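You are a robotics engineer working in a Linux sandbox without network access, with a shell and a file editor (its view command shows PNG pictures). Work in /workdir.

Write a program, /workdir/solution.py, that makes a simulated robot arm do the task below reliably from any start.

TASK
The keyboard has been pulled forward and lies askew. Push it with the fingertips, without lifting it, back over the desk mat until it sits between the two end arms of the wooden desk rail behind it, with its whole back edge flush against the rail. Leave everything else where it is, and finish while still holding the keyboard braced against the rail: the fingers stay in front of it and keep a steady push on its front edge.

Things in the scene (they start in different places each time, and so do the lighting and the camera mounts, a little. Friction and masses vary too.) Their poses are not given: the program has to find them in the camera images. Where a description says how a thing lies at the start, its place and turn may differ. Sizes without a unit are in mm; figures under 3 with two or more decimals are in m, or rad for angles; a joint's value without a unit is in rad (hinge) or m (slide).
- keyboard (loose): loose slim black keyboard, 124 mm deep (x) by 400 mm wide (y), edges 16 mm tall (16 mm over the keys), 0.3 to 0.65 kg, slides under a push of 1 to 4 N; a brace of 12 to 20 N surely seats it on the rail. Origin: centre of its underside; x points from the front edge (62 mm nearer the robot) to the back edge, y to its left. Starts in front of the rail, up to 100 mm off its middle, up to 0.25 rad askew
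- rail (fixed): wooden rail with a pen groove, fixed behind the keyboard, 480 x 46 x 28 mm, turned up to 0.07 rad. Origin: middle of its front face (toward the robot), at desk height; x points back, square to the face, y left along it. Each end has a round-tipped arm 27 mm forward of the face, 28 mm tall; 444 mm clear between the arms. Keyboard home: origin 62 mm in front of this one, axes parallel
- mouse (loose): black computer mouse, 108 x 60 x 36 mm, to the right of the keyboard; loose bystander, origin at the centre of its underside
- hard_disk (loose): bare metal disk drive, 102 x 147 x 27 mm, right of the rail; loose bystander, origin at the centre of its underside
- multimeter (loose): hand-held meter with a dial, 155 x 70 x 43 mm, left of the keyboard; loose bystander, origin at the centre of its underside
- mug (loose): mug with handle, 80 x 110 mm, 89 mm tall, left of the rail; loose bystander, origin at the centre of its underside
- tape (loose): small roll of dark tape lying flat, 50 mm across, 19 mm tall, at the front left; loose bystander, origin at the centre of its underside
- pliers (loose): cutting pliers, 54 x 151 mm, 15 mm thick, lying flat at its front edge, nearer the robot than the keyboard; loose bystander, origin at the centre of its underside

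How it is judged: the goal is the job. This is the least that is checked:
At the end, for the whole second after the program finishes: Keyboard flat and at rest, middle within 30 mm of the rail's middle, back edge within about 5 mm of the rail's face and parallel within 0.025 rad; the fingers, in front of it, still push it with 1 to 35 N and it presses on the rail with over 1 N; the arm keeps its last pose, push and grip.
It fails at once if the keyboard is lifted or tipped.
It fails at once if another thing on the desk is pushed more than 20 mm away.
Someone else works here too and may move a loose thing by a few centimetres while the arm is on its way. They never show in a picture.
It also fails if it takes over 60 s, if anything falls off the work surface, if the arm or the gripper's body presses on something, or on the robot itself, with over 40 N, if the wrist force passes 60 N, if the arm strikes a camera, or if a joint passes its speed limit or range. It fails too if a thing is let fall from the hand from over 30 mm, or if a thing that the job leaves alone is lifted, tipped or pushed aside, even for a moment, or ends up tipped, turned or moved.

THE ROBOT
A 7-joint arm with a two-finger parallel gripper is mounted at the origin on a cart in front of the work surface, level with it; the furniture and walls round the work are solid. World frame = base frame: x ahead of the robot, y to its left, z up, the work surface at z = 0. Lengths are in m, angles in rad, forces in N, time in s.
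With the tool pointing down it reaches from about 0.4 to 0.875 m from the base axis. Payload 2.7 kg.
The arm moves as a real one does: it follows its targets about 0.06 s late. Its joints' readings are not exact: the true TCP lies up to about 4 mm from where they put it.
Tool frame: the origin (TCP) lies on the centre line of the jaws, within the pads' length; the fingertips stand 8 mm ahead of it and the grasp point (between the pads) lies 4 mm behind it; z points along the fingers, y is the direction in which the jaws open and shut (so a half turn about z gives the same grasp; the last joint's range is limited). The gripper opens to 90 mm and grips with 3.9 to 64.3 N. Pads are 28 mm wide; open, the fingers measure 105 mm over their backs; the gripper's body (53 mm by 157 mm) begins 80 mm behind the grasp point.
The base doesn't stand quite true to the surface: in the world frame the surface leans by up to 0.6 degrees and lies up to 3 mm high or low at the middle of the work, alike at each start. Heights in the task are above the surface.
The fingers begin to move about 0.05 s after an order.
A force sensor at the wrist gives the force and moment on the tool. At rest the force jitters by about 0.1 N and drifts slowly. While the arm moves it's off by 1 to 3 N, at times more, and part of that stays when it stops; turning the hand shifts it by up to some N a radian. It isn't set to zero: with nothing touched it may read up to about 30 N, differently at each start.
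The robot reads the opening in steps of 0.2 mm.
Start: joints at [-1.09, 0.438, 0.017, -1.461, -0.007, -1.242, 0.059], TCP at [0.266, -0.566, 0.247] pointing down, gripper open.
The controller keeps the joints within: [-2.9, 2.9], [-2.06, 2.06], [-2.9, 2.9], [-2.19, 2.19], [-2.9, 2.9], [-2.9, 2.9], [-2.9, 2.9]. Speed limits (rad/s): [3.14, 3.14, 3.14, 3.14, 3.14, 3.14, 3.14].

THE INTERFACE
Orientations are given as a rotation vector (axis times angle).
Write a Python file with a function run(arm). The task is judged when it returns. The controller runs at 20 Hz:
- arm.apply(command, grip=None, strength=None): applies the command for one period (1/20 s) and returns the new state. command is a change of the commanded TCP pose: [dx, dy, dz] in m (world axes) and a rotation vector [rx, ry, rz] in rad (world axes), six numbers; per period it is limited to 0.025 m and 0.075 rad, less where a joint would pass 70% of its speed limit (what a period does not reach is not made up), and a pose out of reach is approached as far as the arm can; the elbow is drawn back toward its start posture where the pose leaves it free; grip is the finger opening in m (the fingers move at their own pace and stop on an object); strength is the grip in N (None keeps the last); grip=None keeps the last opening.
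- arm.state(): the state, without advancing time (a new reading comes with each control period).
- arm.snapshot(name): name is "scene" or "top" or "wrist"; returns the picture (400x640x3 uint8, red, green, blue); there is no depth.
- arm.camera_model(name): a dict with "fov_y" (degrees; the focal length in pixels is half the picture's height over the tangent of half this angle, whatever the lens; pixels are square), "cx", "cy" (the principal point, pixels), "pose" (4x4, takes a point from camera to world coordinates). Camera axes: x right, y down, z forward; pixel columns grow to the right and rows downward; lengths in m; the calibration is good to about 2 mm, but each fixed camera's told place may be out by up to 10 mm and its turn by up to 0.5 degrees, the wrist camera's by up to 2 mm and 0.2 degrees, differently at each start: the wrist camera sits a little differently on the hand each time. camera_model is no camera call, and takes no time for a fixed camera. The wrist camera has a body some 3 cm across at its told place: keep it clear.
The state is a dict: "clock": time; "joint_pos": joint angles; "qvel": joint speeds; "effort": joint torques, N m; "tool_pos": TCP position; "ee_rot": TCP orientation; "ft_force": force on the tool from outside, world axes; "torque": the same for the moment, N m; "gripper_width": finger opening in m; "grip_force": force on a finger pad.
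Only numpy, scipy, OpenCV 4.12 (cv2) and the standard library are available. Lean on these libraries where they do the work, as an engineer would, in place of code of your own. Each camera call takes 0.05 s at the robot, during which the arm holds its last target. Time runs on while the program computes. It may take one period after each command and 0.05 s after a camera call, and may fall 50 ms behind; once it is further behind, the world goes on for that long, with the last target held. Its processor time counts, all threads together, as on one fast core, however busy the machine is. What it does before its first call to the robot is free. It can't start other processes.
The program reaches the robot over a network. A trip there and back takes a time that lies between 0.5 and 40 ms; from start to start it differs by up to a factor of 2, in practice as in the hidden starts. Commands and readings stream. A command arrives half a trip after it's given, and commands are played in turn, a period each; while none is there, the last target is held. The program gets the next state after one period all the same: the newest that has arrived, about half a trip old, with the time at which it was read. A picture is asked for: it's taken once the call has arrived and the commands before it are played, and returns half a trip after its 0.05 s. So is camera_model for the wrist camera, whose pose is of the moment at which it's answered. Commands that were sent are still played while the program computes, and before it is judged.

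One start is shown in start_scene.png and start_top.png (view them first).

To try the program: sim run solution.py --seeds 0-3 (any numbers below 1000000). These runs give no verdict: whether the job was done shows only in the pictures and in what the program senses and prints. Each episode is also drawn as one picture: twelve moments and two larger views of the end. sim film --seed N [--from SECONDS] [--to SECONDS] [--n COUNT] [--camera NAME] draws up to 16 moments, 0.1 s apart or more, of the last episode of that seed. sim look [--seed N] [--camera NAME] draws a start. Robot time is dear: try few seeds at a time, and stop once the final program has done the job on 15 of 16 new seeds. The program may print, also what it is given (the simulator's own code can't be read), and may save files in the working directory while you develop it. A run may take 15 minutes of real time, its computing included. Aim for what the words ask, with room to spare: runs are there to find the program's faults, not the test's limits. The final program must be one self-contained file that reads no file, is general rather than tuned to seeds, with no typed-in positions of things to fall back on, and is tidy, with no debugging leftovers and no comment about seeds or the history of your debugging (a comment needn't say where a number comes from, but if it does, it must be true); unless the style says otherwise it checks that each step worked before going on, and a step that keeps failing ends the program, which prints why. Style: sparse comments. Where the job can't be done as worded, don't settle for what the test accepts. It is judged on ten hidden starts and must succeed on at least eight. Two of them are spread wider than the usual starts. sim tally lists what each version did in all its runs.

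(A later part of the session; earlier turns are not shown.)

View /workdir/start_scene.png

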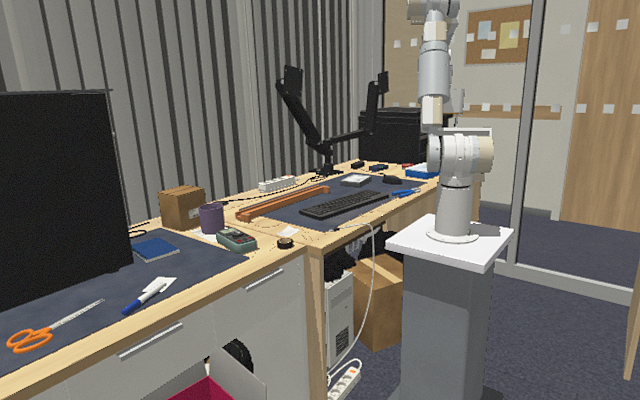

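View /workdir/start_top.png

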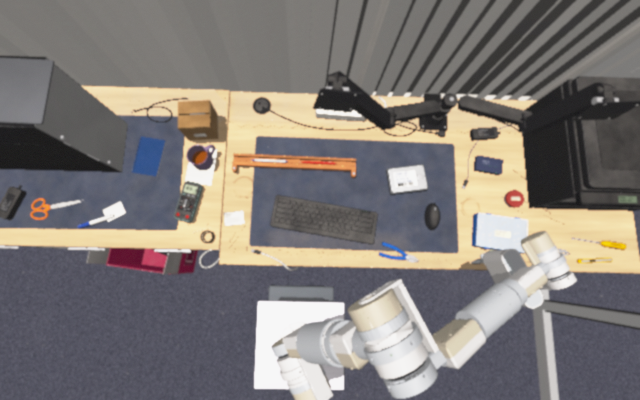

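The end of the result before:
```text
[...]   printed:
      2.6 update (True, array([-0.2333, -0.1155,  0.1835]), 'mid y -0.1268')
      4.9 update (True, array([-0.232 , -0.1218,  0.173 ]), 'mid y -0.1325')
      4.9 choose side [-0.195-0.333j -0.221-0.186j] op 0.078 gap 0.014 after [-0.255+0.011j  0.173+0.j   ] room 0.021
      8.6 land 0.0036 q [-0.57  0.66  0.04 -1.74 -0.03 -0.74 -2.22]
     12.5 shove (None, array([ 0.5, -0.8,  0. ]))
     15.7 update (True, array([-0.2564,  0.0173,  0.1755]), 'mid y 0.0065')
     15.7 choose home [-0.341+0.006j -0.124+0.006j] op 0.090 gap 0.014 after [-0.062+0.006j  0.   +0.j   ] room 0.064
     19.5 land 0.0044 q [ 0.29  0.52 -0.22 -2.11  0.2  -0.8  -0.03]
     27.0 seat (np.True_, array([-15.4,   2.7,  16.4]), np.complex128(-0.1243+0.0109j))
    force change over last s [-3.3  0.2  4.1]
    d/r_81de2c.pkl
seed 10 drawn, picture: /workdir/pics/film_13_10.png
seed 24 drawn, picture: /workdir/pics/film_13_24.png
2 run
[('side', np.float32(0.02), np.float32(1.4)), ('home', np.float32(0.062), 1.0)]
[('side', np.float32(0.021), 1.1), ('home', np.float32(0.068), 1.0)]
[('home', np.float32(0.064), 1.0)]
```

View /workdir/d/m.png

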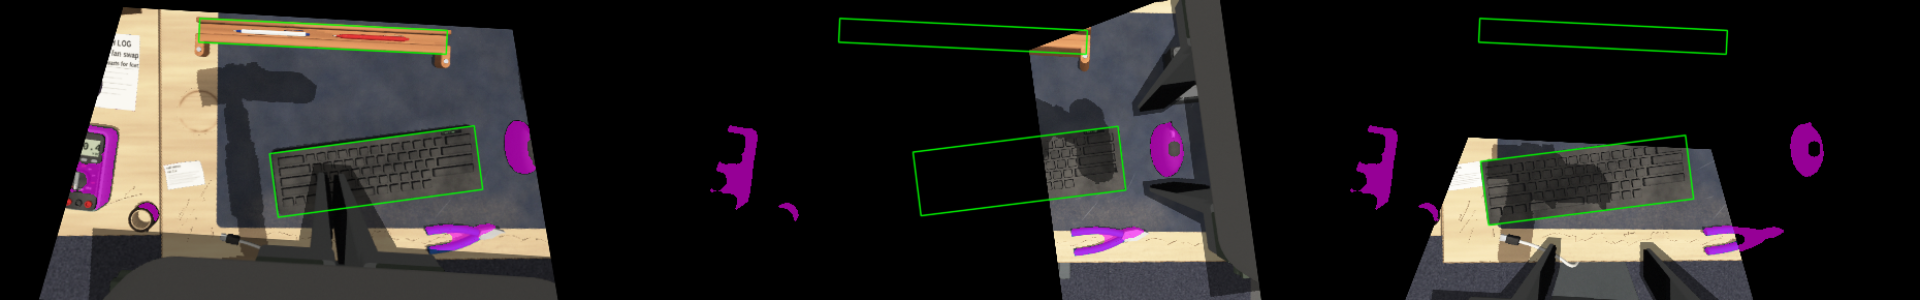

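```bash
cd /workdir; cat > tr.py <<'E'
import pickle,numpy as np,sys
from scipy.spatial.transform import Rotation as R
log,pics,ev=pickle.load(open(f'd/r_{sys.argv[1]}.pkl','rb'))
C=np.cumsum([c[:3] for c,s in log],0);C+=log[0][1]['tool_pos']
z=None
for (c,s),p in list(zip(log,C))[::int(sys.argv[4])]:
  if float(sys.argv[2])<s['clock']<float(sys.argv[3]):
    if z is None: z=s['ft_force'];zt=s['torque']
    r=R.from_rotvec(s['ee_rot'])
    print('%.2f'%s['clock'],((s['tool_pos']+r.apply([.014,0,.008]))*1e3).round(1),((s['tool_pos']-p)*1e3).round(1),(s['ft_force']-z).round(1),(s['torque']-zt).round(2),r.as_euler('ZYX').round(3))
E
python3 tr.py 81de2c 19.4 28 3; sim film --seed 24 --from 18 --to 21 --n 6 --camera wrist
```

View /workdir/pics/film_13_24.png

```text
19.51 [364.1  19.8   0.8] [-1.6  0.2 -2.3] [0. 0. 0.] [0. 0. 0.] [-0.048  0.267 -3.14 ]
19.66 [365.3  19.8   1.6] [-6.3  0.4 -1.4] [-0.4 -0.1 -0.3] [-0.03  0.04  0.  ] [-0.048  0.265 -3.14 ]
19.81 [373.6  20.2   3.3] [-4.1  1.   0.2] [-0.3  0.4  0.8] [-0.02  0.01 -0.02] [-0.045  0.254 -3.139]
19.96 [380.4  20.7   4.8] [-3.2  1.7  1.7] [-1.5 -0.2 -0.6] [-0.03  0.24  0.04] [-0.042  0.244 -3.139]
20.11 [386.9  21.2   6.1] [-2.7  2.4  3. ] [-1.3  0.9 -1.2] [0.04 0.23 0.02] [-0.04   0.235 -3.138]
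20.26 [393.2  20.3   5.6] [-2.3  1.8  2.4] [-2.   1.8  2.8] [0.35 0.55 0.04] [-0.042  0.228 -3.139]
20.41 [399.3  18.5   4.8] [-2.2  0.2  1.7] [-2.2  0.9  2.7] [0.29 0.52 0.03] [-0.045  0.22  -3.141]
20.56 [405.3  17.5   4.4] [-2.2 -0.5  1.3] [-2.4  0.6  3.4] [0.29 0.55 0.03] [-0.046  0.213 -3.142]
20.71 [411.3  16.8   4.2] [-2.1 -0.9  1.1] [-1.7  0.5  2.9] [0.3  0.57 0.03] [-0.047  0.205  3.141]
20.86 [417.3  16.3   4.2] [-2.  -1.2  1.1] [-2.2  0.7  2.6] [0.31 0.57 0.02] [-0.048  0.198  3.141]
21.01 [423.4  15.6   4.3] [-2.  -1.7  1.1] [-2.   0.9  2.6] [0.3  0.54 0.01] [-0.049  0.19   3.14 ]
21.16 [429.3  14.7   4.4] [-1.9 -2.4  1.2] [-1.6  0.9  1.9] [0.27 0.51 0.  ] [-0.05   0.182  3.14 ]
21.31 [435.3  14.3   4.4] [-2.  -2.5  1.2] [-2.   0.1  2.5] [0.17 0.53 0.01] [-0.05   0.175  3.139]
21.46 [441.2  15.4   4.2] [-2.  -1.3  1.1] [-1.7  0.8  2.5] [0.23 0.57 0.01] [-0.048  0.168  3.141]
21.61 [447.2  15.8   4.1] [-1.9 -0.6  1. ] [-2.5  1.   2.7] [ 0.26  0.57 -0.  ] [-0.047  0.16   3.141]
21.76 [453.2  15.7   4. ] [-1.9 -0.5  0.9] [-1.8  0.7  1.4] [ 0.08  0.54 -0.11] [-0.047  0.153  3.141]
21.91 [459.1  15.5   4. ] [-2.  -0.5  0.9] [-1.8 -0.1  2. ] [ 0.08  0.55 -0.11] [-0.047  0.145  3.141]
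22.06 [465.1  15.4   4. ] [-1.9 -0.4  0.9] [-2.   0.2  1.9] [ 0.06  0.56 -0.13] [-0.047  0.138  3.141]
22.21 [471.1  15.2   4.1] [-1.9 -0.4  0.9] [-1.9  0.3  1.9] [ 0.08  0.57 -0.13] [-0.046  0.13   3.142]
22.36 [477.   15.    4.1] [-1.9 -0.3  0.9] [-2.1  0.5  2.9] [ 0.08  0.59 -0.13] [-0.046  0.123  3.142]
22.51 [483.   14.8   4.1] [-1.9 -0.3  1. ] [-1.8  0.1  2.4] [ 0.07  0.61 -0.13] [-0.046  0.115  3.142]
22.66 [488.9  14.6   4.1] [-1.9 -0.3  1. ] [-1.9 -0.   2.4] [ 0.08  0.61 -0.14] [-0.046  0.108  3.142]
22.81 [494.9  14.4   4.1] [-1.9 -0.3  0.9] [-2.2  0.5  2.6] [ 0.09  0.62 -0.16] [-0.046  0.101  3.142]
22.96 [500.9  14.2   4.1] [-1.9 -0.3  0.9] [-2.   0.2  2.3] [ 0.09  0.61 -0.16] [-0.046  0.093  3.142]
23.11 [506.8  14.    4. ] [-1.9 -0.3  0.9] [-1.9 -0.1  2.5] [ 0.1   0.62 -0.15] [-0.046  0.086  3.142]
23.26 [512.8  13.7   4. ] [-1.9 -0.3  0.9] [-1.8 -0.1  2.3] [ 0.11  0.61 -0.16] [-0.046  0.078  3.141]
23.41 [518.7  13.5   4. ] [-1.9 -0.3  0.9] [-2.3  0.4  2.4] [ 0.11  0.62 -0.17] [-0.046  0.071  3.141]
23.56 [524.7  13.3   4. ] [-1.9 -0.3  0.9] [-1.9  0.6  2.4] [ 0.1   0.63 -0.17] [-0.046  0.063  3.141]
23.71 [530.6  13.1   4. ] [-1.9 -0.3  0.9] [-1.9  0.8  2.2] [ 0.12  0.63 -0.18] [-0.046  0.056  3.141]
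23.86 [536.6  12.9   4. ] [-1.9 -0.3  0.9] [-2.   0.6  2.5] [ 0.13  0.64 -0.18] [-0.046  0.048  3.141]
24.01 [542.6  12.6   4. ] [-1.9 -0.3  0.9] [-2.1  0.2  2.1] [ 0.13  0.64 -0.19] [-0.046  0.041  3.141]
24.16 [548.5  12.4   4. ] [-1.9 -0.3  0.9] [-1.8  0.4  2.1] [ 0.15  0.63 -0.19] [-0.046  0.033  3.141]
24.31 [554.5  12.2   4. ] [-1.9 -0.3  0.9] [-1.5  0.1  2.3] [ 0.15  0.64 -0.2 ] [-0.046  0.026  3.141]
24.46 [560.4  12.    4. ] [-1.9 -0.3  0.9] [-1.8  0.2  2.3] [ 0.15  0.64 -0.19] [-0.046  0.018  3.141]
24.61 [566.4  11.8   4. ] [-1.9 -0.3  0.9] [-1.9  0.5  2.5] [ 0.15  0.64 -0.21] [-0.046  0.011  3.141]
24.76 [572.4  11.5   4. ] [-1.9 -0.3  0.9] [-1.7  0.3  2.2] [ 0.16  0.66 -0.21] [-4.600e-02  3.000e-03  3.141e+00]
24.91 [576.1  11.4   4. ] [ 0.2 -0.4  0.9] [-1.9  0.4  1.9] [ 0.18  0.64 -0.22] [-4.600e-02 -1.000e-03  3.141e+00]
25.06 [578.   11.3   4. ] [ 0.5 -0.4  0.8] [-1.9  0.1  1.3] [ 0.17  0.64 -0.22] [-4.600e-02 -2.000e-03  3.141e+00]
25.21 [580.   11.3   4.1] [ 0.9 -0.3  0.8] [-1.8  0.2  0.7] [ 0.17  0.56 -0.22] [-4.600e-02 -3.000e-03  3.142e+00]
25.36 [580.8  11.2   4.1] [ 0.1 -0.3  0.9] [-1.6  0.2  1.1] [ 0.18  0.64 -0.21] [-4.600e-02 -1.000e-03  3.141e+00]
25.51 [581.9  11.2   4. ] [-0.3 -0.3  0.9] [-2.9  0.7  2.2] [ 0.19  0.8  -0.29] [-0.047  0.     3.142]
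25.66 [582.2  11.2   3.9] [-1.3 -0.2  0.8] [-5.8  1.7  5.4] [ 0.2   1.43 -0.45] [-4.700e-02  3.000e-03  3.142e+00]
25.81 [582.3  11.2   3.9] [-2.3 -0.1  0.8] [-8.2  1.9  7.8] [ 0.25  1.9  -0.47] [-0.047  0.005  3.142]
25.96 [582.3  11.2   3.9] [-3.  -0.1  0.8] [-9.9  2.2  9.5] [ 0.29  2.23 -0.48] [-0.047  0.007  3.142]
26.11 [582.3  11.2   3.9] [-3.5 -0.1  0.8] [-11.1   2.5  10.8] [ 0.32  2.48 -0.47] [-0.048  0.008  3.141]
26.26 [582.3  11.2   3.8] [-3.9 -0.   0.8] [-12.1   2.5  12.4] [ 0.35  2.69 -0.46] [-0.048  0.009  3.141]
26.41 [582.3  11.2   3.8] [-4.2 -0.   0.8] [-12.7   2.6  13.8] [ 0.36  2.85 -0.46] [-0.048  0.01   3.141]
26.56 [582.3  11.2   3.7] [-4.3 -0.   0.7] [-13.5   2.7  14.3] [ 0.35  2.96 -0.47] [-0.048  0.011  3.141]
26.71 [582.3  11.2   3.6] [-4.3 -0.1  0.6] [-14.6   2.8  15.7] [ 0.35  3.21 -0.47] [-0.048  0.011  3.141]
26.86 [582.3  11.2   3.5] [-4.3 -0.1  0.5] [-15.7   2.9  17. ] [ 0.39  3.39 -0.47] [-0.048  0.012  3.141]
27.01 [582.3  11.2   3.4] [-4.3 -0.1  0.4] [-15.4   2.7  16.4] [ 0.35  3.3  -0.47] [-0.048  0.012  3.141]
27.16 [582.3  11.1   3.3] [-4.3 -0.1  0.3] [-16.2   2.6  17.9] [ 0.37  3.5  -0.47] [-0.048  0.013  3.141]
27.31 [582.3  11.1   3.2] [-4.3 -0.1  0.2] [-16.7   2.9  18.7] [ 0.36  3.62 -0.47] [-0.048  0.013  3.141]
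27.46 [582.3  11.1   3.2] [-4.3 -0.1  0.2] [-16.9   2.7  17.6] [ 0.34  3.63 -0.47] [-0.048  0.014  3.141]
27.61 [582.3  11.1   3.1] [-4.3 -0.1  0.1] [-17.1   2.8  17.4] [ 0.36  3.67 -0.47] [-0.048  0.014  3.141]
27.76 [582.3  11.1   3. ] [-4.3 -0.1  0. ] [-17.8   2.9  19.3] [ 0.39  3.85 -0.46] [-0.048  0.014  3.141]
27.91 [582.3  11.1   3. ] [-4.3 -0.1 -0. ] [-18.7   2.9  21. ] [ 0.37  3.98 -0.47] [-0.048  0.015  3.141]
picture: /workdir/pics/part_0_24.png
```

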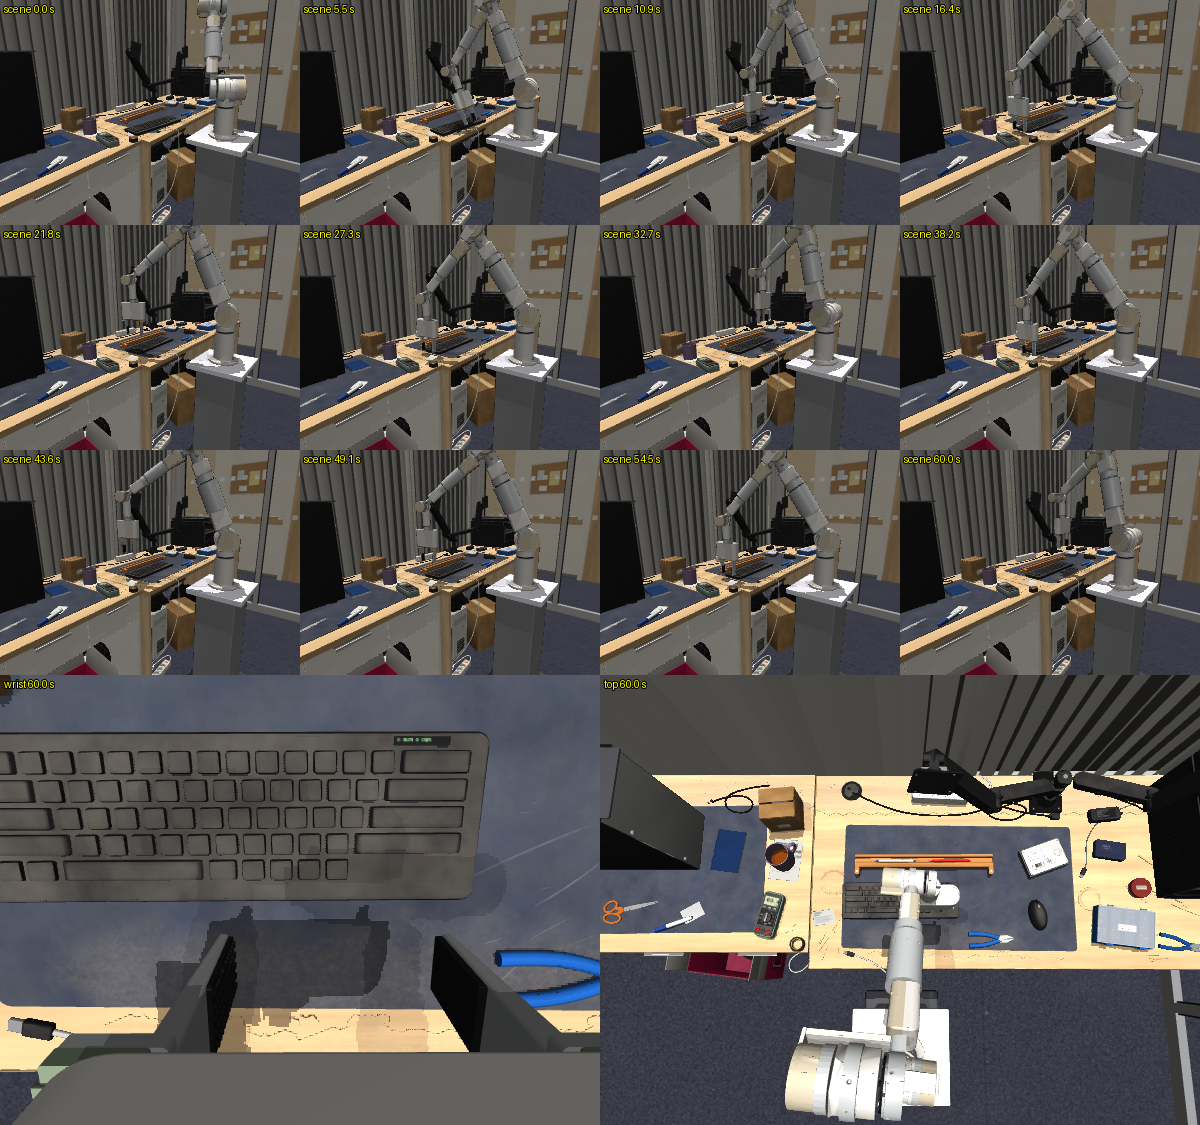

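View /workdir/pics/part_0_24.png

```bash
cd /workdir; python3 tr.py 81de2c 8.0 12.8 4; python3 tr.py 81de2c 18.8 19.8 1
```

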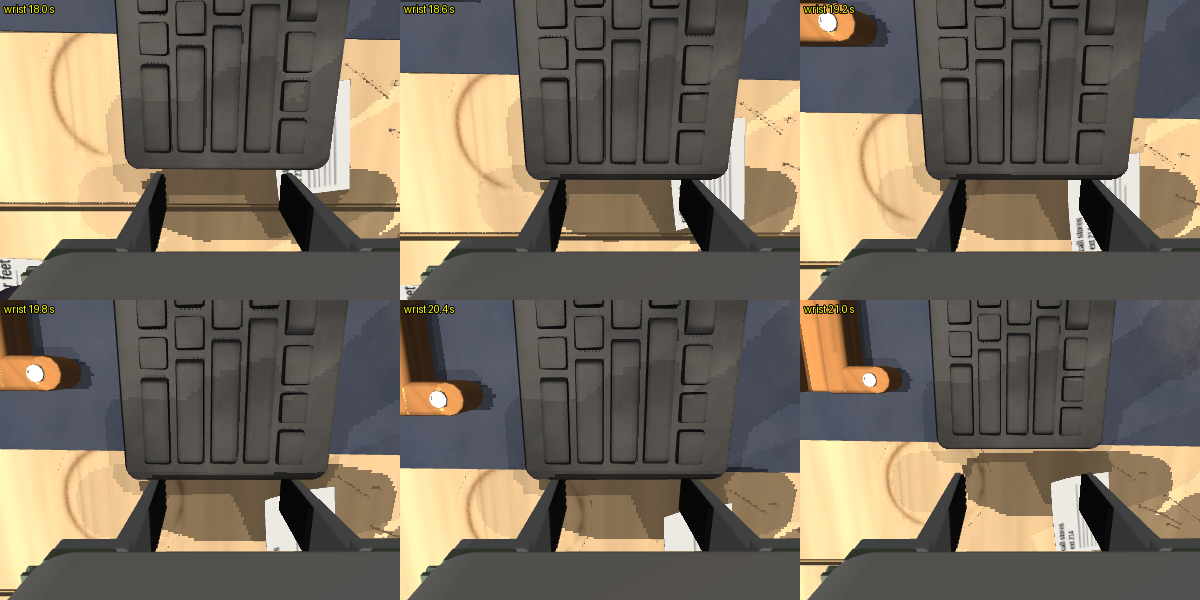

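```text
8.07 [ 495.2 -326.7    0.5] [-0.5  0.   1.1] [0. 0. 0.] [0. 0. 0.] [ 1.695e+00 -3.000e-03 -3.141e+00]
8.27 [ 495.1 -326.7   -1.9] [-0.6  0.1  1.1] [0.  0.6 0.1] [0.01 0.01 0.01] [ 1.695e+00 -3.000e-03 -3.140e+00]
8.47 [ 495.1 -326.7   -2.4] [-0.7  0.1 -4.4] [0.2 0.  3.9] [-0.01 -0.16  0.  ] [ 1.695e+00 -3.000e-03 -3.141e+00]
8.67 [ 493.7 -325.7   -1.9] [-1.7 -0.9 -3.9] [-0.3 -0.3  0. ] [-0.02  0.02  0.  ] [ 1.695 -0.006 -3.137]
8.87 [ 496.3 -320.3    2.8] [ 1.9 -3.4  0.8] [-0.1  0.1 -0.1] [ 0.01 -0.02 -0.01] [ 1.697e+00 -2.000e-03 -3.141e+00]
9.07 [ 494.4 -312.1    3.2] [ 0.9 -3.   1.2] [ 0.3 -1.4 -0.7] [-0.24 -0.03 -0.05] [ 1.696e+00 -1.000e-03 -3.142e+00]
9.27 [ 493.1 -304.2    3.2] [ 0.5 -2.9  1.2] [ 0.  -1.6  0.1] [-0.28  0.01  0.  ] [ 1.696e+00 -1.000e-03  3.142e+00]
9.47 [ 492.1 -296.2    3.2] [ 0.5 -2.8  1.2] [ 0.  -1.8  0.7] [-0.31  0.    0.01] [ 1.695e+00 -1.000e-03  3.141e+00]
9.67 [ 491.2 -288.3    3.2] [ 0.6 -2.8  1.2] [ 0.2 -1.4  2.2] [-0.34 -0.04 -0.01] [ 1.695e+00 -1.000e-03  3.141e+00]
9.87 [ 490.1 -280.2    3. ] [ 0.5 -2.6  1. ] [-0.1 -1.7  1.9] [-0.33 -0.05 -0.01] [ 1.695e+00 -2.000e-03  3.141e+00]
10.07 [ 489.  -272.3    2.9] [ 0.4 -2.5  0.9] [-0.1 -2.1  2. ] [-0.34 -0.04 -0.01] [ 1.695e+00 -2.000e-03  3.142e+00]
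10.27 [ 488.  -264.4    2.9] [ 0.4 -2.5  0.9] [-0.2 -2.   2.1] [-0.34 -0.03 -0.  ] [ 1.695e+00 -2.000e-03 -3.142e+00]
10.47 [ 487.  -256.5    2.9] [ 0.4 -2.4  0.9] [ 0.4 -2.3  1.7] [-0.34 -0.03 -0.  ] [ 1.695e+00 -2.000e-03 -3.142e+00]
10.67 [ 486.  -248.7    2.9] [ 0.4 -2.4  0.9] [-0.1 -2.   1.8] [-0.34 -0.03 -0.01] [ 1.695e+00 -2.000e-03 -3.142e+00]
10.87 [ 485.  -240.8    2.9] [ 0.4 -2.4  0.9] [-0.5 -1.8  1.9] [-0.34 -0.03 -0.01] [ 1.695e+00 -2.000e-03 -3.142e+00]
11.07 [ 484.  -233.     2.9] [ 0.4 -2.4  0.9] [-0.1 -1.7  1.5] [-0.33 -0.03  0.  ] [ 1.695e+00 -2.000e-03 -3.142e+00]
11.27 [ 483.1 -225.1    2.9] [ 0.4 -2.4  0.9] [ 0.2 -1.8  2. ] [-0.34 -0.04 -0.01] [ 1.695e+00 -2.000e-03 -3.142e+00]
11.47 [ 482.1 -217.2    2.9] [ 0.4 -2.4  0.9] [ 0.6 -1.6  1.8] [-0.33 -0.03 -0.  ] [ 1.695e+00 -2.000e-03 -3.142e+00]
11.67 [ 481.1 -209.4    2.9] [ 0.4 -2.4  0.9] [-0.  -1.4  1.7] [-0.34 -0.02 -0.01] [ 1.695e+00 -2.000e-03 -3.142e+00]
11.87 [ 480.1 -201.5    2.9] [ 0.4 -2.4  0.9] [ 0.3 -1.8  2.1] [-0.33 -0.04 -0.  ] [ 1.695e+00 -2.000e-03 -3.142e+00]
12.07 [ 479.1 -193.7    2.9] [ 0.4 -2.4  0.9] [ 0.3 -1.1  1.7] [-0.34 -0.04 -0.  ] [ 1.695e+00 -2.000e-03 -3.142e+00]
12.27 [ 478.1 -185.8    2.9] [ 0.4 -2.4  0.9] [ 0.4 -2.1  2. ] [-0.33 -0.02 -0.01] [ 1.695e+00 -2.000e-03 -3.142e+00]
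12.47 [ 477.2 -178.9    2.8] [-0.   0.5  0.8] [-0.1 -0.8  1.3] [-0.2  -0.08 -0.05] [ 1.696e+00 -3.000e-03 -3.141e+00]
12.67 [ 476.6 -180.3    2.8] [-1.6  6.2  0.8] [-0.1  0.7 -0.8] [0.06 0.07 0.  ] [ 1.699e+00 -3.000e-03 -3.141e+00]
18.81 [365.9  19.2   2.4] [ 0.1 -0.4  1.5] [0. 0. 0.] [0. 0. 0.] [-0.046  0.262 -3.141]
18.86 [365.9  19.2   1.8] [ 0.1 -0.4  1.5] [ 0.   0.2 -0.3] [ 0.01 -0.   -0.  ] [-0.046  0.262 -3.141]
18.91 [365.9  19.2   1.3] [ 0.1 -0.4  1.5] [-0.2  0.1  0.3] [-0.   -0.01 -0.02] [-0.046  0.262 -3.141]
18.96 [365.9  19.2   0.7] [ 0.1 -0.4  1.5] [ 0.  -0.1  0.1] [ 0.   -0.01 -0.01] [-0.046  0.262 -3.141]
19.01 [3.659e+02 1.920e+01 1.000e-01] [ 0.1 -0.4  1.5] [ 0.1 -0.1  0.1] [ 0. -0. -0.] [-0.046  0.262 -3.141]
19.06 [365.9  19.2  -0.5] [ 0.1 -0.4  1.5] [-0.1  0.4  0.3] [-0.01 -0.   -0.  ] [-0.046  0.262 -3.141]
19.11 [365.9  19.2  -1.1] [ 0.1 -0.4  1.5] [-0.1 -0.   0.1] [ 0. -0.  0.] [-0.046  0.262 -3.141]
19.16 [365.9  19.2  -1.6] [ 0.1 -0.4  1.6] [-0. -0.  5.] [ 0.24  0.18 -0.  ] [-0.046  0.263 -3.141]
19.21 [365.8  19.2  -1.8] [ 0.1 -0.4 -0.2] [0.6 0.1 7.9] [ 0.42  0.19 -0.04] [-0.046  0.263 -3.141]
19.26 [365.8  19.2  -1.8] [ 0.1 -0.4 -1.8] [ 0.5 -0.1  8.2] [ 0.39  0.22 -0.03] [-0.046  0.263 -3.141]
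19.31 [365.9  19.2  -1.8] [ 0.1 -0.4 -3.4] [ 0.6 -0.3  7. ] [ 0.33  0.19 -0.02] [-0.046  0.263 -3.141]
19.36 [365.6  19.3  -1.4] [-0.1 -0.3 -4.5] [ 1.1 -0.1  0. ] [-0.02 -0.14 -0.02] [-0.047  0.263 -3.141]
19.41 [ 3.645e+02  1.950e+01 -3.000e-01] [-1.3 -0.  -3.4] [-0.2 -0.1  0.5] [ 0.    0.01 -0.  ] [-0.048  0.266 -3.14 ]
19.46 [364.1  19.7   0.4] [-1.6  0.1 -2.7] [ 0.4 -0.   0.6] [-0. -0.  0.] [-0.048  0.267 -3.14 ]
19.51 [364.1  19.8   0.8] [-1.6  0.2 -2.3] [ 0.1 -0.2  0.1] [ 0.01 -0.01  0.  ] [-0.048  0.267 -3.14 ]
19.56 [364.1  19.9   1.2] [-3.6  0.4 -1.9] [ 0.1 -0.3  0.1] [ 0.01 -0.   -0.  ] [-0.049  0.267 -3.139]
19.61 [364.1  19.9   1.4] [-5.5  0.5 -1.7] [-0.6 -0.3 -0.1] [-0.    0.03  0.  ] [-0.049  0.267 -3.139]
19.66 [365.3  19.8   1.6] [-6.3  0.4 -1.4] [-0.3 -0.3 -0.1] [-0.01  0.03  0.01] [-0.048  0.265 -3.14 ]
19.71 [367.7  19.8   2.1] [-5.9  0.5 -0.9] [-0.   0.4  0.2] [-0.01  0.01 -0.01] [-0.047  0.262 -3.14 ]
19.76 [370.7  20.    2.7] [-4.9  0.8 -0.3] [ 0.1  0.2 -0. ] [ 0.   -0.01 -0.01] [-0.046  0.258 -3.14 ]
```

```bash
cd /workdir; cat > x1.py <<'E'

def do(self):
    h=self.hand
    self.survey()
    for k in range(2):
        s=self.choose();z=self.land(s);self.shove(s,z)
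        if k==0:self.withdraw()
    h.hold(10)
    for n in ('wrist','scene'): h.arm.snapshot(n);h.arm.camera_model(n)
    t=h.target.copy();t[1]-=0.025
    print(h.state['clock'],h.slide(t,0.008,lambda:h.push()>27),h.state['clock'],h.force());h.hold(2)
    self.withdraw()
    for y in (0.25,0.17):
        h.opening=0.02
        p=lambda z: stance(0.41+1j*y,z,-1.0)*[1,1,1,0,0]+[0,0,0,-1.57,0]
        h.travel(p(.1),p(.012),speed=.15);h.tare();h.slide(p(-.01),.005,lambda:h.force()[2]>3);print(y,h.measured(),h.force());h.travel(p(.05))
Job.do=do
E
cat solution.py x1.py z_dbg.py > x.py; sim run x.py --seeds 24 | tee d/out;  python3 tr.py $(grep -o 'r_[0-9a-f]*' d/out | cut -c3-) 17.7 24.5 2
```

```text
seed 24: ran (34.94 s, 0.32 s of it while the program computed)
  peaks (forces smoothed over 0.04 s; joint_speed as a share of its limit): {'wrist_N': 26.8, 'joint_speed': 0.44}; upsets: ['keyboard was moved 35 mm at 3.0 s']
  printed:
      2.3 update (True, array([-0.2078,  0.1618, -0.1484]), 'mid y 0.1710')
      3.9 update (True, array([-0.2385,  0.1478, -0.1452]), 'mid y 0.1568')
      3.9 choose front [-0.321+0.157j -0.182+0.157j] op 0.090 gap 0.014 after [-0.12+0.157j -0.  +0.j   ] room 0.044
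      7.6 land 0.0071 q [ 0.27  0.49 -0.01 -2.16  0.13 -0.89  0.16]
     11.2 shove (None, array([-0.4,  0.4,  0.4]))
     14.3 update (True, array([-0.1149,  0.1566,  0.0056]), 'mid y 0.1563')
     14.3 choose side [-0.116+0.371j -0.115+0.2j  ] op 0.078 gap 0.014 after [-0.114+0.j  0.006+0.j] room 0.037
     17.7 land 0.0057 q [ 0.64  0.68 -0.07 -1.72  0.06 -0.75  2.1 ]
     20.3 shove (None, array([ 4. , 10.5, -7.3]))
    20.775 True 22.45 [ 3.02642733 27.22625065 -5.99442278]
    0.25 [ 4.09953640e-01  2.48984009e-01 -1.34912754e-03 -1.57030199e+00
     -1.92083340e-03] [-1.62442687  0.11066392  6.34375057]
    0.17 [ 4.09521086e-01  1.68656449e-01  6.26787556e-04 -1.57033484e+00
     -2.37716871e-03] [-1.00943511  0.1770673   5.62265713]
    force change over last s [ 0.1 -0.4 -1.3]
    d/r_f4f4c2.pkl
seed 24 drawn, picture: /workdir/pics/film_14_24.png
1 run
17.73 [ 5.163e+02  2.924e+02 -3.000e-01] [ 0.2 -0.4 -3.2] [0. 0. 0.] [0. 0. 0.] [-1.564 -0.004  3.141]
17.82 [ 5.162e+02  2.923e+02 -3.000e-01] [ 0.1  3.4 -3.1] [ 3.1  6.4 -2.9] [ 1.33 -0.49  0.24] [-1.564e+00 -3.000e-03  3.140e+00]
17.93 [ 5.161e+02  2.904e+02 -3.000e-01] [-0.1  5.5 -3.1] [ 4.   6.7 -4. ] [ 1.48 -0.65  0.28] [-1.563e+00 -1.000e-03  3.140e+00]
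18.02 [ 5.160e+02  2.867e+02 -3.000e-01] [-0.2  5.8 -3.1] [ 3.4  7.2 -4. ] [ 1.52 -0.6   0.31] [-1.562e+00 -1.000e-03  3.140e+00]
18.12 [ 5.160e+02  2.827e+02 -3.000e-01] [-0.2  5.7 -3.1] [ 3.3  7.1 -4. ] [ 1.46 -0.6   0.29] [-1.562e+00 -1.000e-03  3.139e+00]
18.23 [ 5.159e+02  2.790e+02 -3.000e-01] [-0.3  6.  -3.1] [ 3.7  7.7 -4.8] [ 1.58 -0.6   0.22] [-1.563 -0.     3.139]
18.32 [ 5.158e+02  2.753e+02 -3.000e-01] [-0.4  6.3 -3.1] [ 3.4  8.  -5. ] [ 1.65 -0.53  0.21] [-1.563  0.     3.139]
18.43 [ 5.159e+02  2.713e+02 -3.000e-01] [-0.4  6.1 -3.2] [ 3.3  7.7 -4.6] [ 1.61 -0.57  0.26] [-1.562 -0.     3.139]
18.52 [ 5.159e+02  2.672e+02 -4.000e-01] [-0.4  6.1 -3.2] [ 4.   7.6 -4.5] [ 1.6  -0.57  0.26] [-1.562 -0.     3.139]
18.62 [ 5.159e+02  2.632e+02 -4.000e-01] [-0.4  6.  -3.2] [ 3.5  7.9 -5.2] [ 1.6  -0.59  0.26] [-1.562 -0.     3.139]
18.73 [ 5.160e+02  2.592e+02 -4.000e-01] [-0.4  6.  -3.2] [ 4.2  7.4 -5.1] [ 1.59 -0.59  0.26] [-1.562 -0.     3.139]
18.82 [ 5.160e+02  2.552e+02 -4.000e-01] [-0.4  5.9 -3.2] [ 3.9  7.7 -4.9] [ 1.57 -0.6   0.26] [-1.562e+00 -1.000e-03  3.139e+00]
18.93 [ 5.160e+02  2.512e+02 -5.000e-01] [-0.4  5.9 -3.3] [ 3.8  7.3 -5.4] [ 1.57 -0.59  0.26] [-1.562e+00 -1.000e-03  3.139e+00]
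19.02 [ 5.160e+02  2.472e+02 -5.000e-01] [-0.4  5.8 -3.3] [ 3.3  7.2 -5.3] [ 1.54 -0.58  0.26] [-1.562e+00 -1.000e-03  3.139e+00]
19.12 [ 5.160e+02  2.431e+02 -5.000e-01] [-0.5  5.7 -3.3] [ 3.9  6.8 -5.2] [ 1.54 -0.58  0.25] [-1.562e+00 -1.000e-03  3.139e+00]
19.23 [ 5.160e+02  2.391e+02 -5.000e-01] [-0.5  5.7 -3.3] [ 4.4  7.4 -5.5] [ 1.52 -0.57  0.26] [-1.562e+00 -1.000e-03  3.138e+00]
19.32 [ 5.160e+02  2.351e+02 -5.000e-01] [-0.5  5.6 -3.4] [ 3.5  6.9 -5.6] [ 1.51 -0.57  0.25] [-1.562e+00 -1.000e-03  3.138e+00]
19.43 [516.  231.1  -0.6] [-0.5  5.5 -3.4] [ 3.7  7.2 -5.4] [ 1.49 -0.57  0.25] [-1.562e+00 -1.000e-03  3.138e+00]
19.52 [516.  227.   -0.6] [-0.5  5.5 -3.4] [ 3.5  7.5 -5.8] [ 1.47 -0.56  0.24] [-1.563e+00 -1.000e-03  3.138e+00]
19.62 [516.  223.   -0.6] [-0.6  5.4 -3.4] [ 4.   7.  -5.8] [ 1.45 -0.56  0.24] [-1.563e+00 -1.000e-03  3.138e+00]
19.73 [516.  219.   -0.6] [-0.6  5.3 -3.4] [ 3.8  6.7 -6. ] [ 1.44 -0.55  0.24] [-1.563e+00 -1.000e-03  3.138e+00]
19.82 [516.  215.   -0.6] [-0.6  5.3 -3.5] [ 3.2  7.  -6.3] [ 1.42 -0.55  0.24] [-1.563e+00 -1.000e-03  3.138e+00]
19.93 [516.  210.9  -0.6] [-0.6  5.2 -3.5] [ 3.3  6.5 -5.5] [ 1.4  -0.54  0.24] [-1.563e+00 -1.000e-03  3.138e+00]
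20.02 [516.  206.9  -0.7] [-0.7  5.1 -3.5] [ 3.5  6.2 -6. ] [ 1.39 -0.55  0.23] [-1.563e+00 -1.000e-03  3.137e+00]
20.12 [516.1 203.   -0.7] [-0.6  5.2 -3.5] [ 3.4  9.6 -6.2] [ 2.17 -0.37  0.  ] [-1.564e+00 -1.000e-03  3.137e+00]
20.23 [516.1 202.7  -0.7] [-0.6  4.9 -3.5] [ 4.1 10.7 -7.5] [ 2.29 -0.38 -0.13] [-1.563e+00  1.000e-03  3.138e+00]
20.32 [516.1 202.7  -0.7] [-0.6  4.9 -3.5] [ 4.1 10.4 -7. ] [ 2.17 -0.37 -0.14] [-1.563e+00  1.000e-03  3.138e+00]
20.43 [516.1 202.7  -0.7] [-0.6  4.9 -3.5] [ 3.8 10.  -6.5] [ 2.11 -0.35 -0.14] [-1.563e+00  1.000e-03  3.138e+00]
20.52 [516.1 202.7  -0.7] [-0.6  4.9 -3.5] [ 3.8  9.7 -5.5] [ 2.06 -0.31 -0.14] [-1.563e+00  1.000e-03  3.138e+00]
20.62 [516.1 202.7  -0.7] [-0.6  4.9 -3.5] [ 3.   9.5 -4.8] [ 2.01 -0.27 -0.13] [-1.563e+00  1.000e-03  3.138e+00]
20.73 [516.1 202.7  -0.8] [-0.6  4.9 -3.5] [ 2.8  9.3 -3.6] [ 1.96 -0.23 -0.14] [-1.563e+00  1.000e-03  3.138e+00]
20.95 [516.1 202.7  -0.7] [-0.6  5.3 -3.5] [ 4.3  9.7 -7.4] [ 2.05 -0.44 -0.18] [-1.562e+00  1.000e-03  3.138e+00]
21.05 [516.1 202.7  -0.7] [-0.6  6.  -3.5] [ 3.7 11.5 -5.7] [ 2.43 -0.32 -0.12] [-1.563e+00  2.000e-03  3.138e+00]
21.15 [516.1 202.6  -0.7] [-0.6  6.7 -3.5] [ 4.1 12.9 -7.6] [ 2.69 -0.33 -0.1 ] [-1.563e+00  3.000e-03  3.138e+00]
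21.25 [516.1 202.2  -0.6] [-0.7  7.1 -3.3] [ 3.9 13.7 -5.7] [2.89 0.05 0.25] [-1.561e+00  3.000e-03  3.138e+00]
21.35 [ 5.16e+02  2.02e+02 -5.00e-01] [-0.7  7.8 -3.2] [ 4.7 14.  -6.6] [ 2.96 -0.11  0.25] [-1.561  0.004  3.138]
21.45 [ 5.16e+02  2.02e+02 -4.00e-01] [-0.7  8.5 -3.2] [ 4.1 15.1 -6. ] [3.19 0.06 0.21] [-1.56   0.005  3.139]
21.55 [ 5.161e+02  2.019e+02 -4.000e-01] [-0.7  9.2 -3.2] [ 4.2 16.2 -5.8] [3.46 0.11 0.18] [-1.56   0.005  3.139]
21.65 [ 5.161e+02  2.018e+02 -4.000e-01] [-0.7  9.9 -3.1] [ 4.  17.6 -6.1] [3.73 0.15 0.15] [-1.559  0.006  3.139]
21.75 [ 5.161e+02  2.018e+02 -4.000e-01] [-0.7 10.7 -3.1] [ 3.8 19.  -5.9] [3.99 0.21 0.12] [-1.559  0.007  3.14 ]
21.85 [ 5.161e+02  2.017e+02 -3.000e-01] [-0.7 11.4 -3.1] [ 3.7 20.  -6.2] [4.25 0.26 0.1 ] [-1.558  0.007  3.14 ]
21.95 [ 5.161e+02  2.016e+02 -3.000e-01] [-0.7 12.1 -3. ] [ 3.7 21.3 -5.9] [4.5  0.31 0.08] [-1.557  0.008  3.14 ]
22.05 [ 5.161e+02  2.015e+02 -3.000e-01] [-0.7 12.8 -3. ] [ 3.5 22.3 -5.9] [4.77 0.36 0.05] [-1.557  0.009  3.14 ]
22.15 [ 5.161e+02  2.014e+02 -3.000e-01] [-0.7 13.5 -2.9] [ 3.4 23.9 -5.8] [5.03 0.41 0.02] [-1.556  0.009  3.141]
22.25 [ 5.161e+02  2.014e+02 -2.000e-01] [-0.7 14.2 -2.9] [ 3.3 25.  -5.9] [ 5.29  0.46 -0.02] [-1.555  0.01   3.141]
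22.35 [ 5.161e+02  2.013e+02 -2.000e-01] [-0.7 14.9 -2.9] [ 3.3 26.5 -6.1] [ 5.55  0.51 -0.07] [-1.555  0.011  3.141]
22.45 [ 5.161e+02  2.011e+02 -2.000e-01] [-0.7 15.5 -2.8] [ 3.  27.2 -6. ] [5.79 0.57 0.01] [-1.554  0.011  3.141]
22.55 [ 5.161e+02  2.011e+02 -1.000e-01] [-0.7 15.5 -2.8] [ 3.1 27.3 -6. ] [ 5.77  0.54 -0.  ] [-1.554  0.012  3.141]
22.65 [ 5.161e+02  2.011e+02 -1.000e-01] [-0.7 10.7 -2.8] [ 3.6 26.4 -5.6] [5.52 0.46 0.18] [-1.554  0.012  3.141]
22.75 [ 5.160e+02  2.013e+02 -1.000e-01] [-0.8  6.1 -2.7] [ 7.9 15.3 -8.9] [ 3.24 -0.52  0.37] [-1.558  0.01  -3.141]
22.85 [5.158e+02 2.007e+02 5.000e-01] [-0.9  3.1 -2.3] [ 4.7  1.4 -0.3] [-0.02 -1.01 -0.13] [-1.56   0.004 -3.141]
22.95 [5.158e+02 2.004e+02 5.000e-01] [-0.9  2.9 -3.9] [5.3 1.8 0.6] [ 0.14 -1.18 -0.01] [-1.560e+00  3.000e-03  3.142e+00]
23.05 [513.8 199.6   1.8] [ -2.9   2.1 -11. ] [  4.4   2.7 -11.9] [ 0.35 -0.4   0.06] [-1.559  0.     3.136]
23.15 [510.5 196.5  11.1] [ -6.   -1.  -16.6] [  3.8   1.4 -12. ] [ 0.2  -0.29  0.05] [-1.563 -0.004  3.126]
23.25 [512.4 195.5  30.6] [ -4.1  -1.9 -18.6] [  4.   -0.1 -10.5] [ 0.07 -0.37  0.01] [-1.565 -0.005  3.13 ]
23.35 [513.5 195.8  54.5] [ -3.1  -1.7 -17.9] [  2.8   0.6 -10.1] [ 0.07 -0.35  0.02] [-1.565 -0.004  3.132]
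23.45 [514.4 196.3  77.3] [ -2.2  -1.2 -13.2] [  3.6   0.3 -10.6] [ 0.07 -0.34  0.02] [-1.565e+00 -3.000e-03  3.135e+00]
23.55 [515.  196.6  93.6] [-1.6 -0.9 -8.6] [  3.3   1.  -10.1] [ 0.08 -0.35  0.02] [-1.565e+00 -2.000e-03  3.137e+00]
23.65 [515.5 196.6 103.3] [-1.1 -0.9 -3.8] [ 4.1 -0.1 -9.1] [ 0.08 -0.35  0.01] [-1.565e+00 -2.000e-03  3.138e+00]
23.75 [515.9 197.1 106.7] [ 2.1 -1.8 -0.2] [  3.8   0.6 -10.3] [ 0.03 -0.35  0.01] [-1.566e+00 -2.000e-03  3.140e+00]
23.85 [513.5 200.2 108.1] [ 6.4 -1.9  1.9] [ 5.1  0.7 -9.9] [ 0.08 -0.44  0.01] [-1.566e+00 -2.000e-03 -3.141e+00]
23.95 [504.3 204.2 107.3] [ 7.8 -2.9  2. ] [ 4.7  0.5 -9.7] [ 0.06 -0.39  0.01] [-1.566e+00 -3.000e-03  3.141e+00]
24.05 [491.1 209.9 105.7] [ 8.  -3.7  1.7] [ 3.5  1.6 -9.9] [ 0.07 -0.35  0.01] [-1.566e+00 -3.000e-03  3.140e+00]
24.15 [476.7 216.6 104.4] [ 7.  -3.4  1.7] [  3.8   0.3 -11. ] [ 0.08 -0.34  0.01] [-1.566e+00 -3.000e-03  3.140e+00]
24.25 [463.1 223.3 103.3] [ 6.8 -3.2  1.8] [  4.1   0.9 -10.8] [ 0.07 -0.34  0.01] [-1.567e+00 -2.000e-03  3.141e+00]
24.35 [449.8 229.6 102. ] [ 6.9 -3.4  1.8] [  4.    0.3 -10.4] [ 0.07 -0.35  0.02] [-1.567e+00 -2.000e-03  3.141e+00]
24.45 [436.5 235.8 100.7] [ 7.  -3.6  1.7] [ 4.5  0.5 -9.7] [ 0.07 -0.34  0.01] [-1.568e+00 -2.000e-03  3.141e+00]
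```

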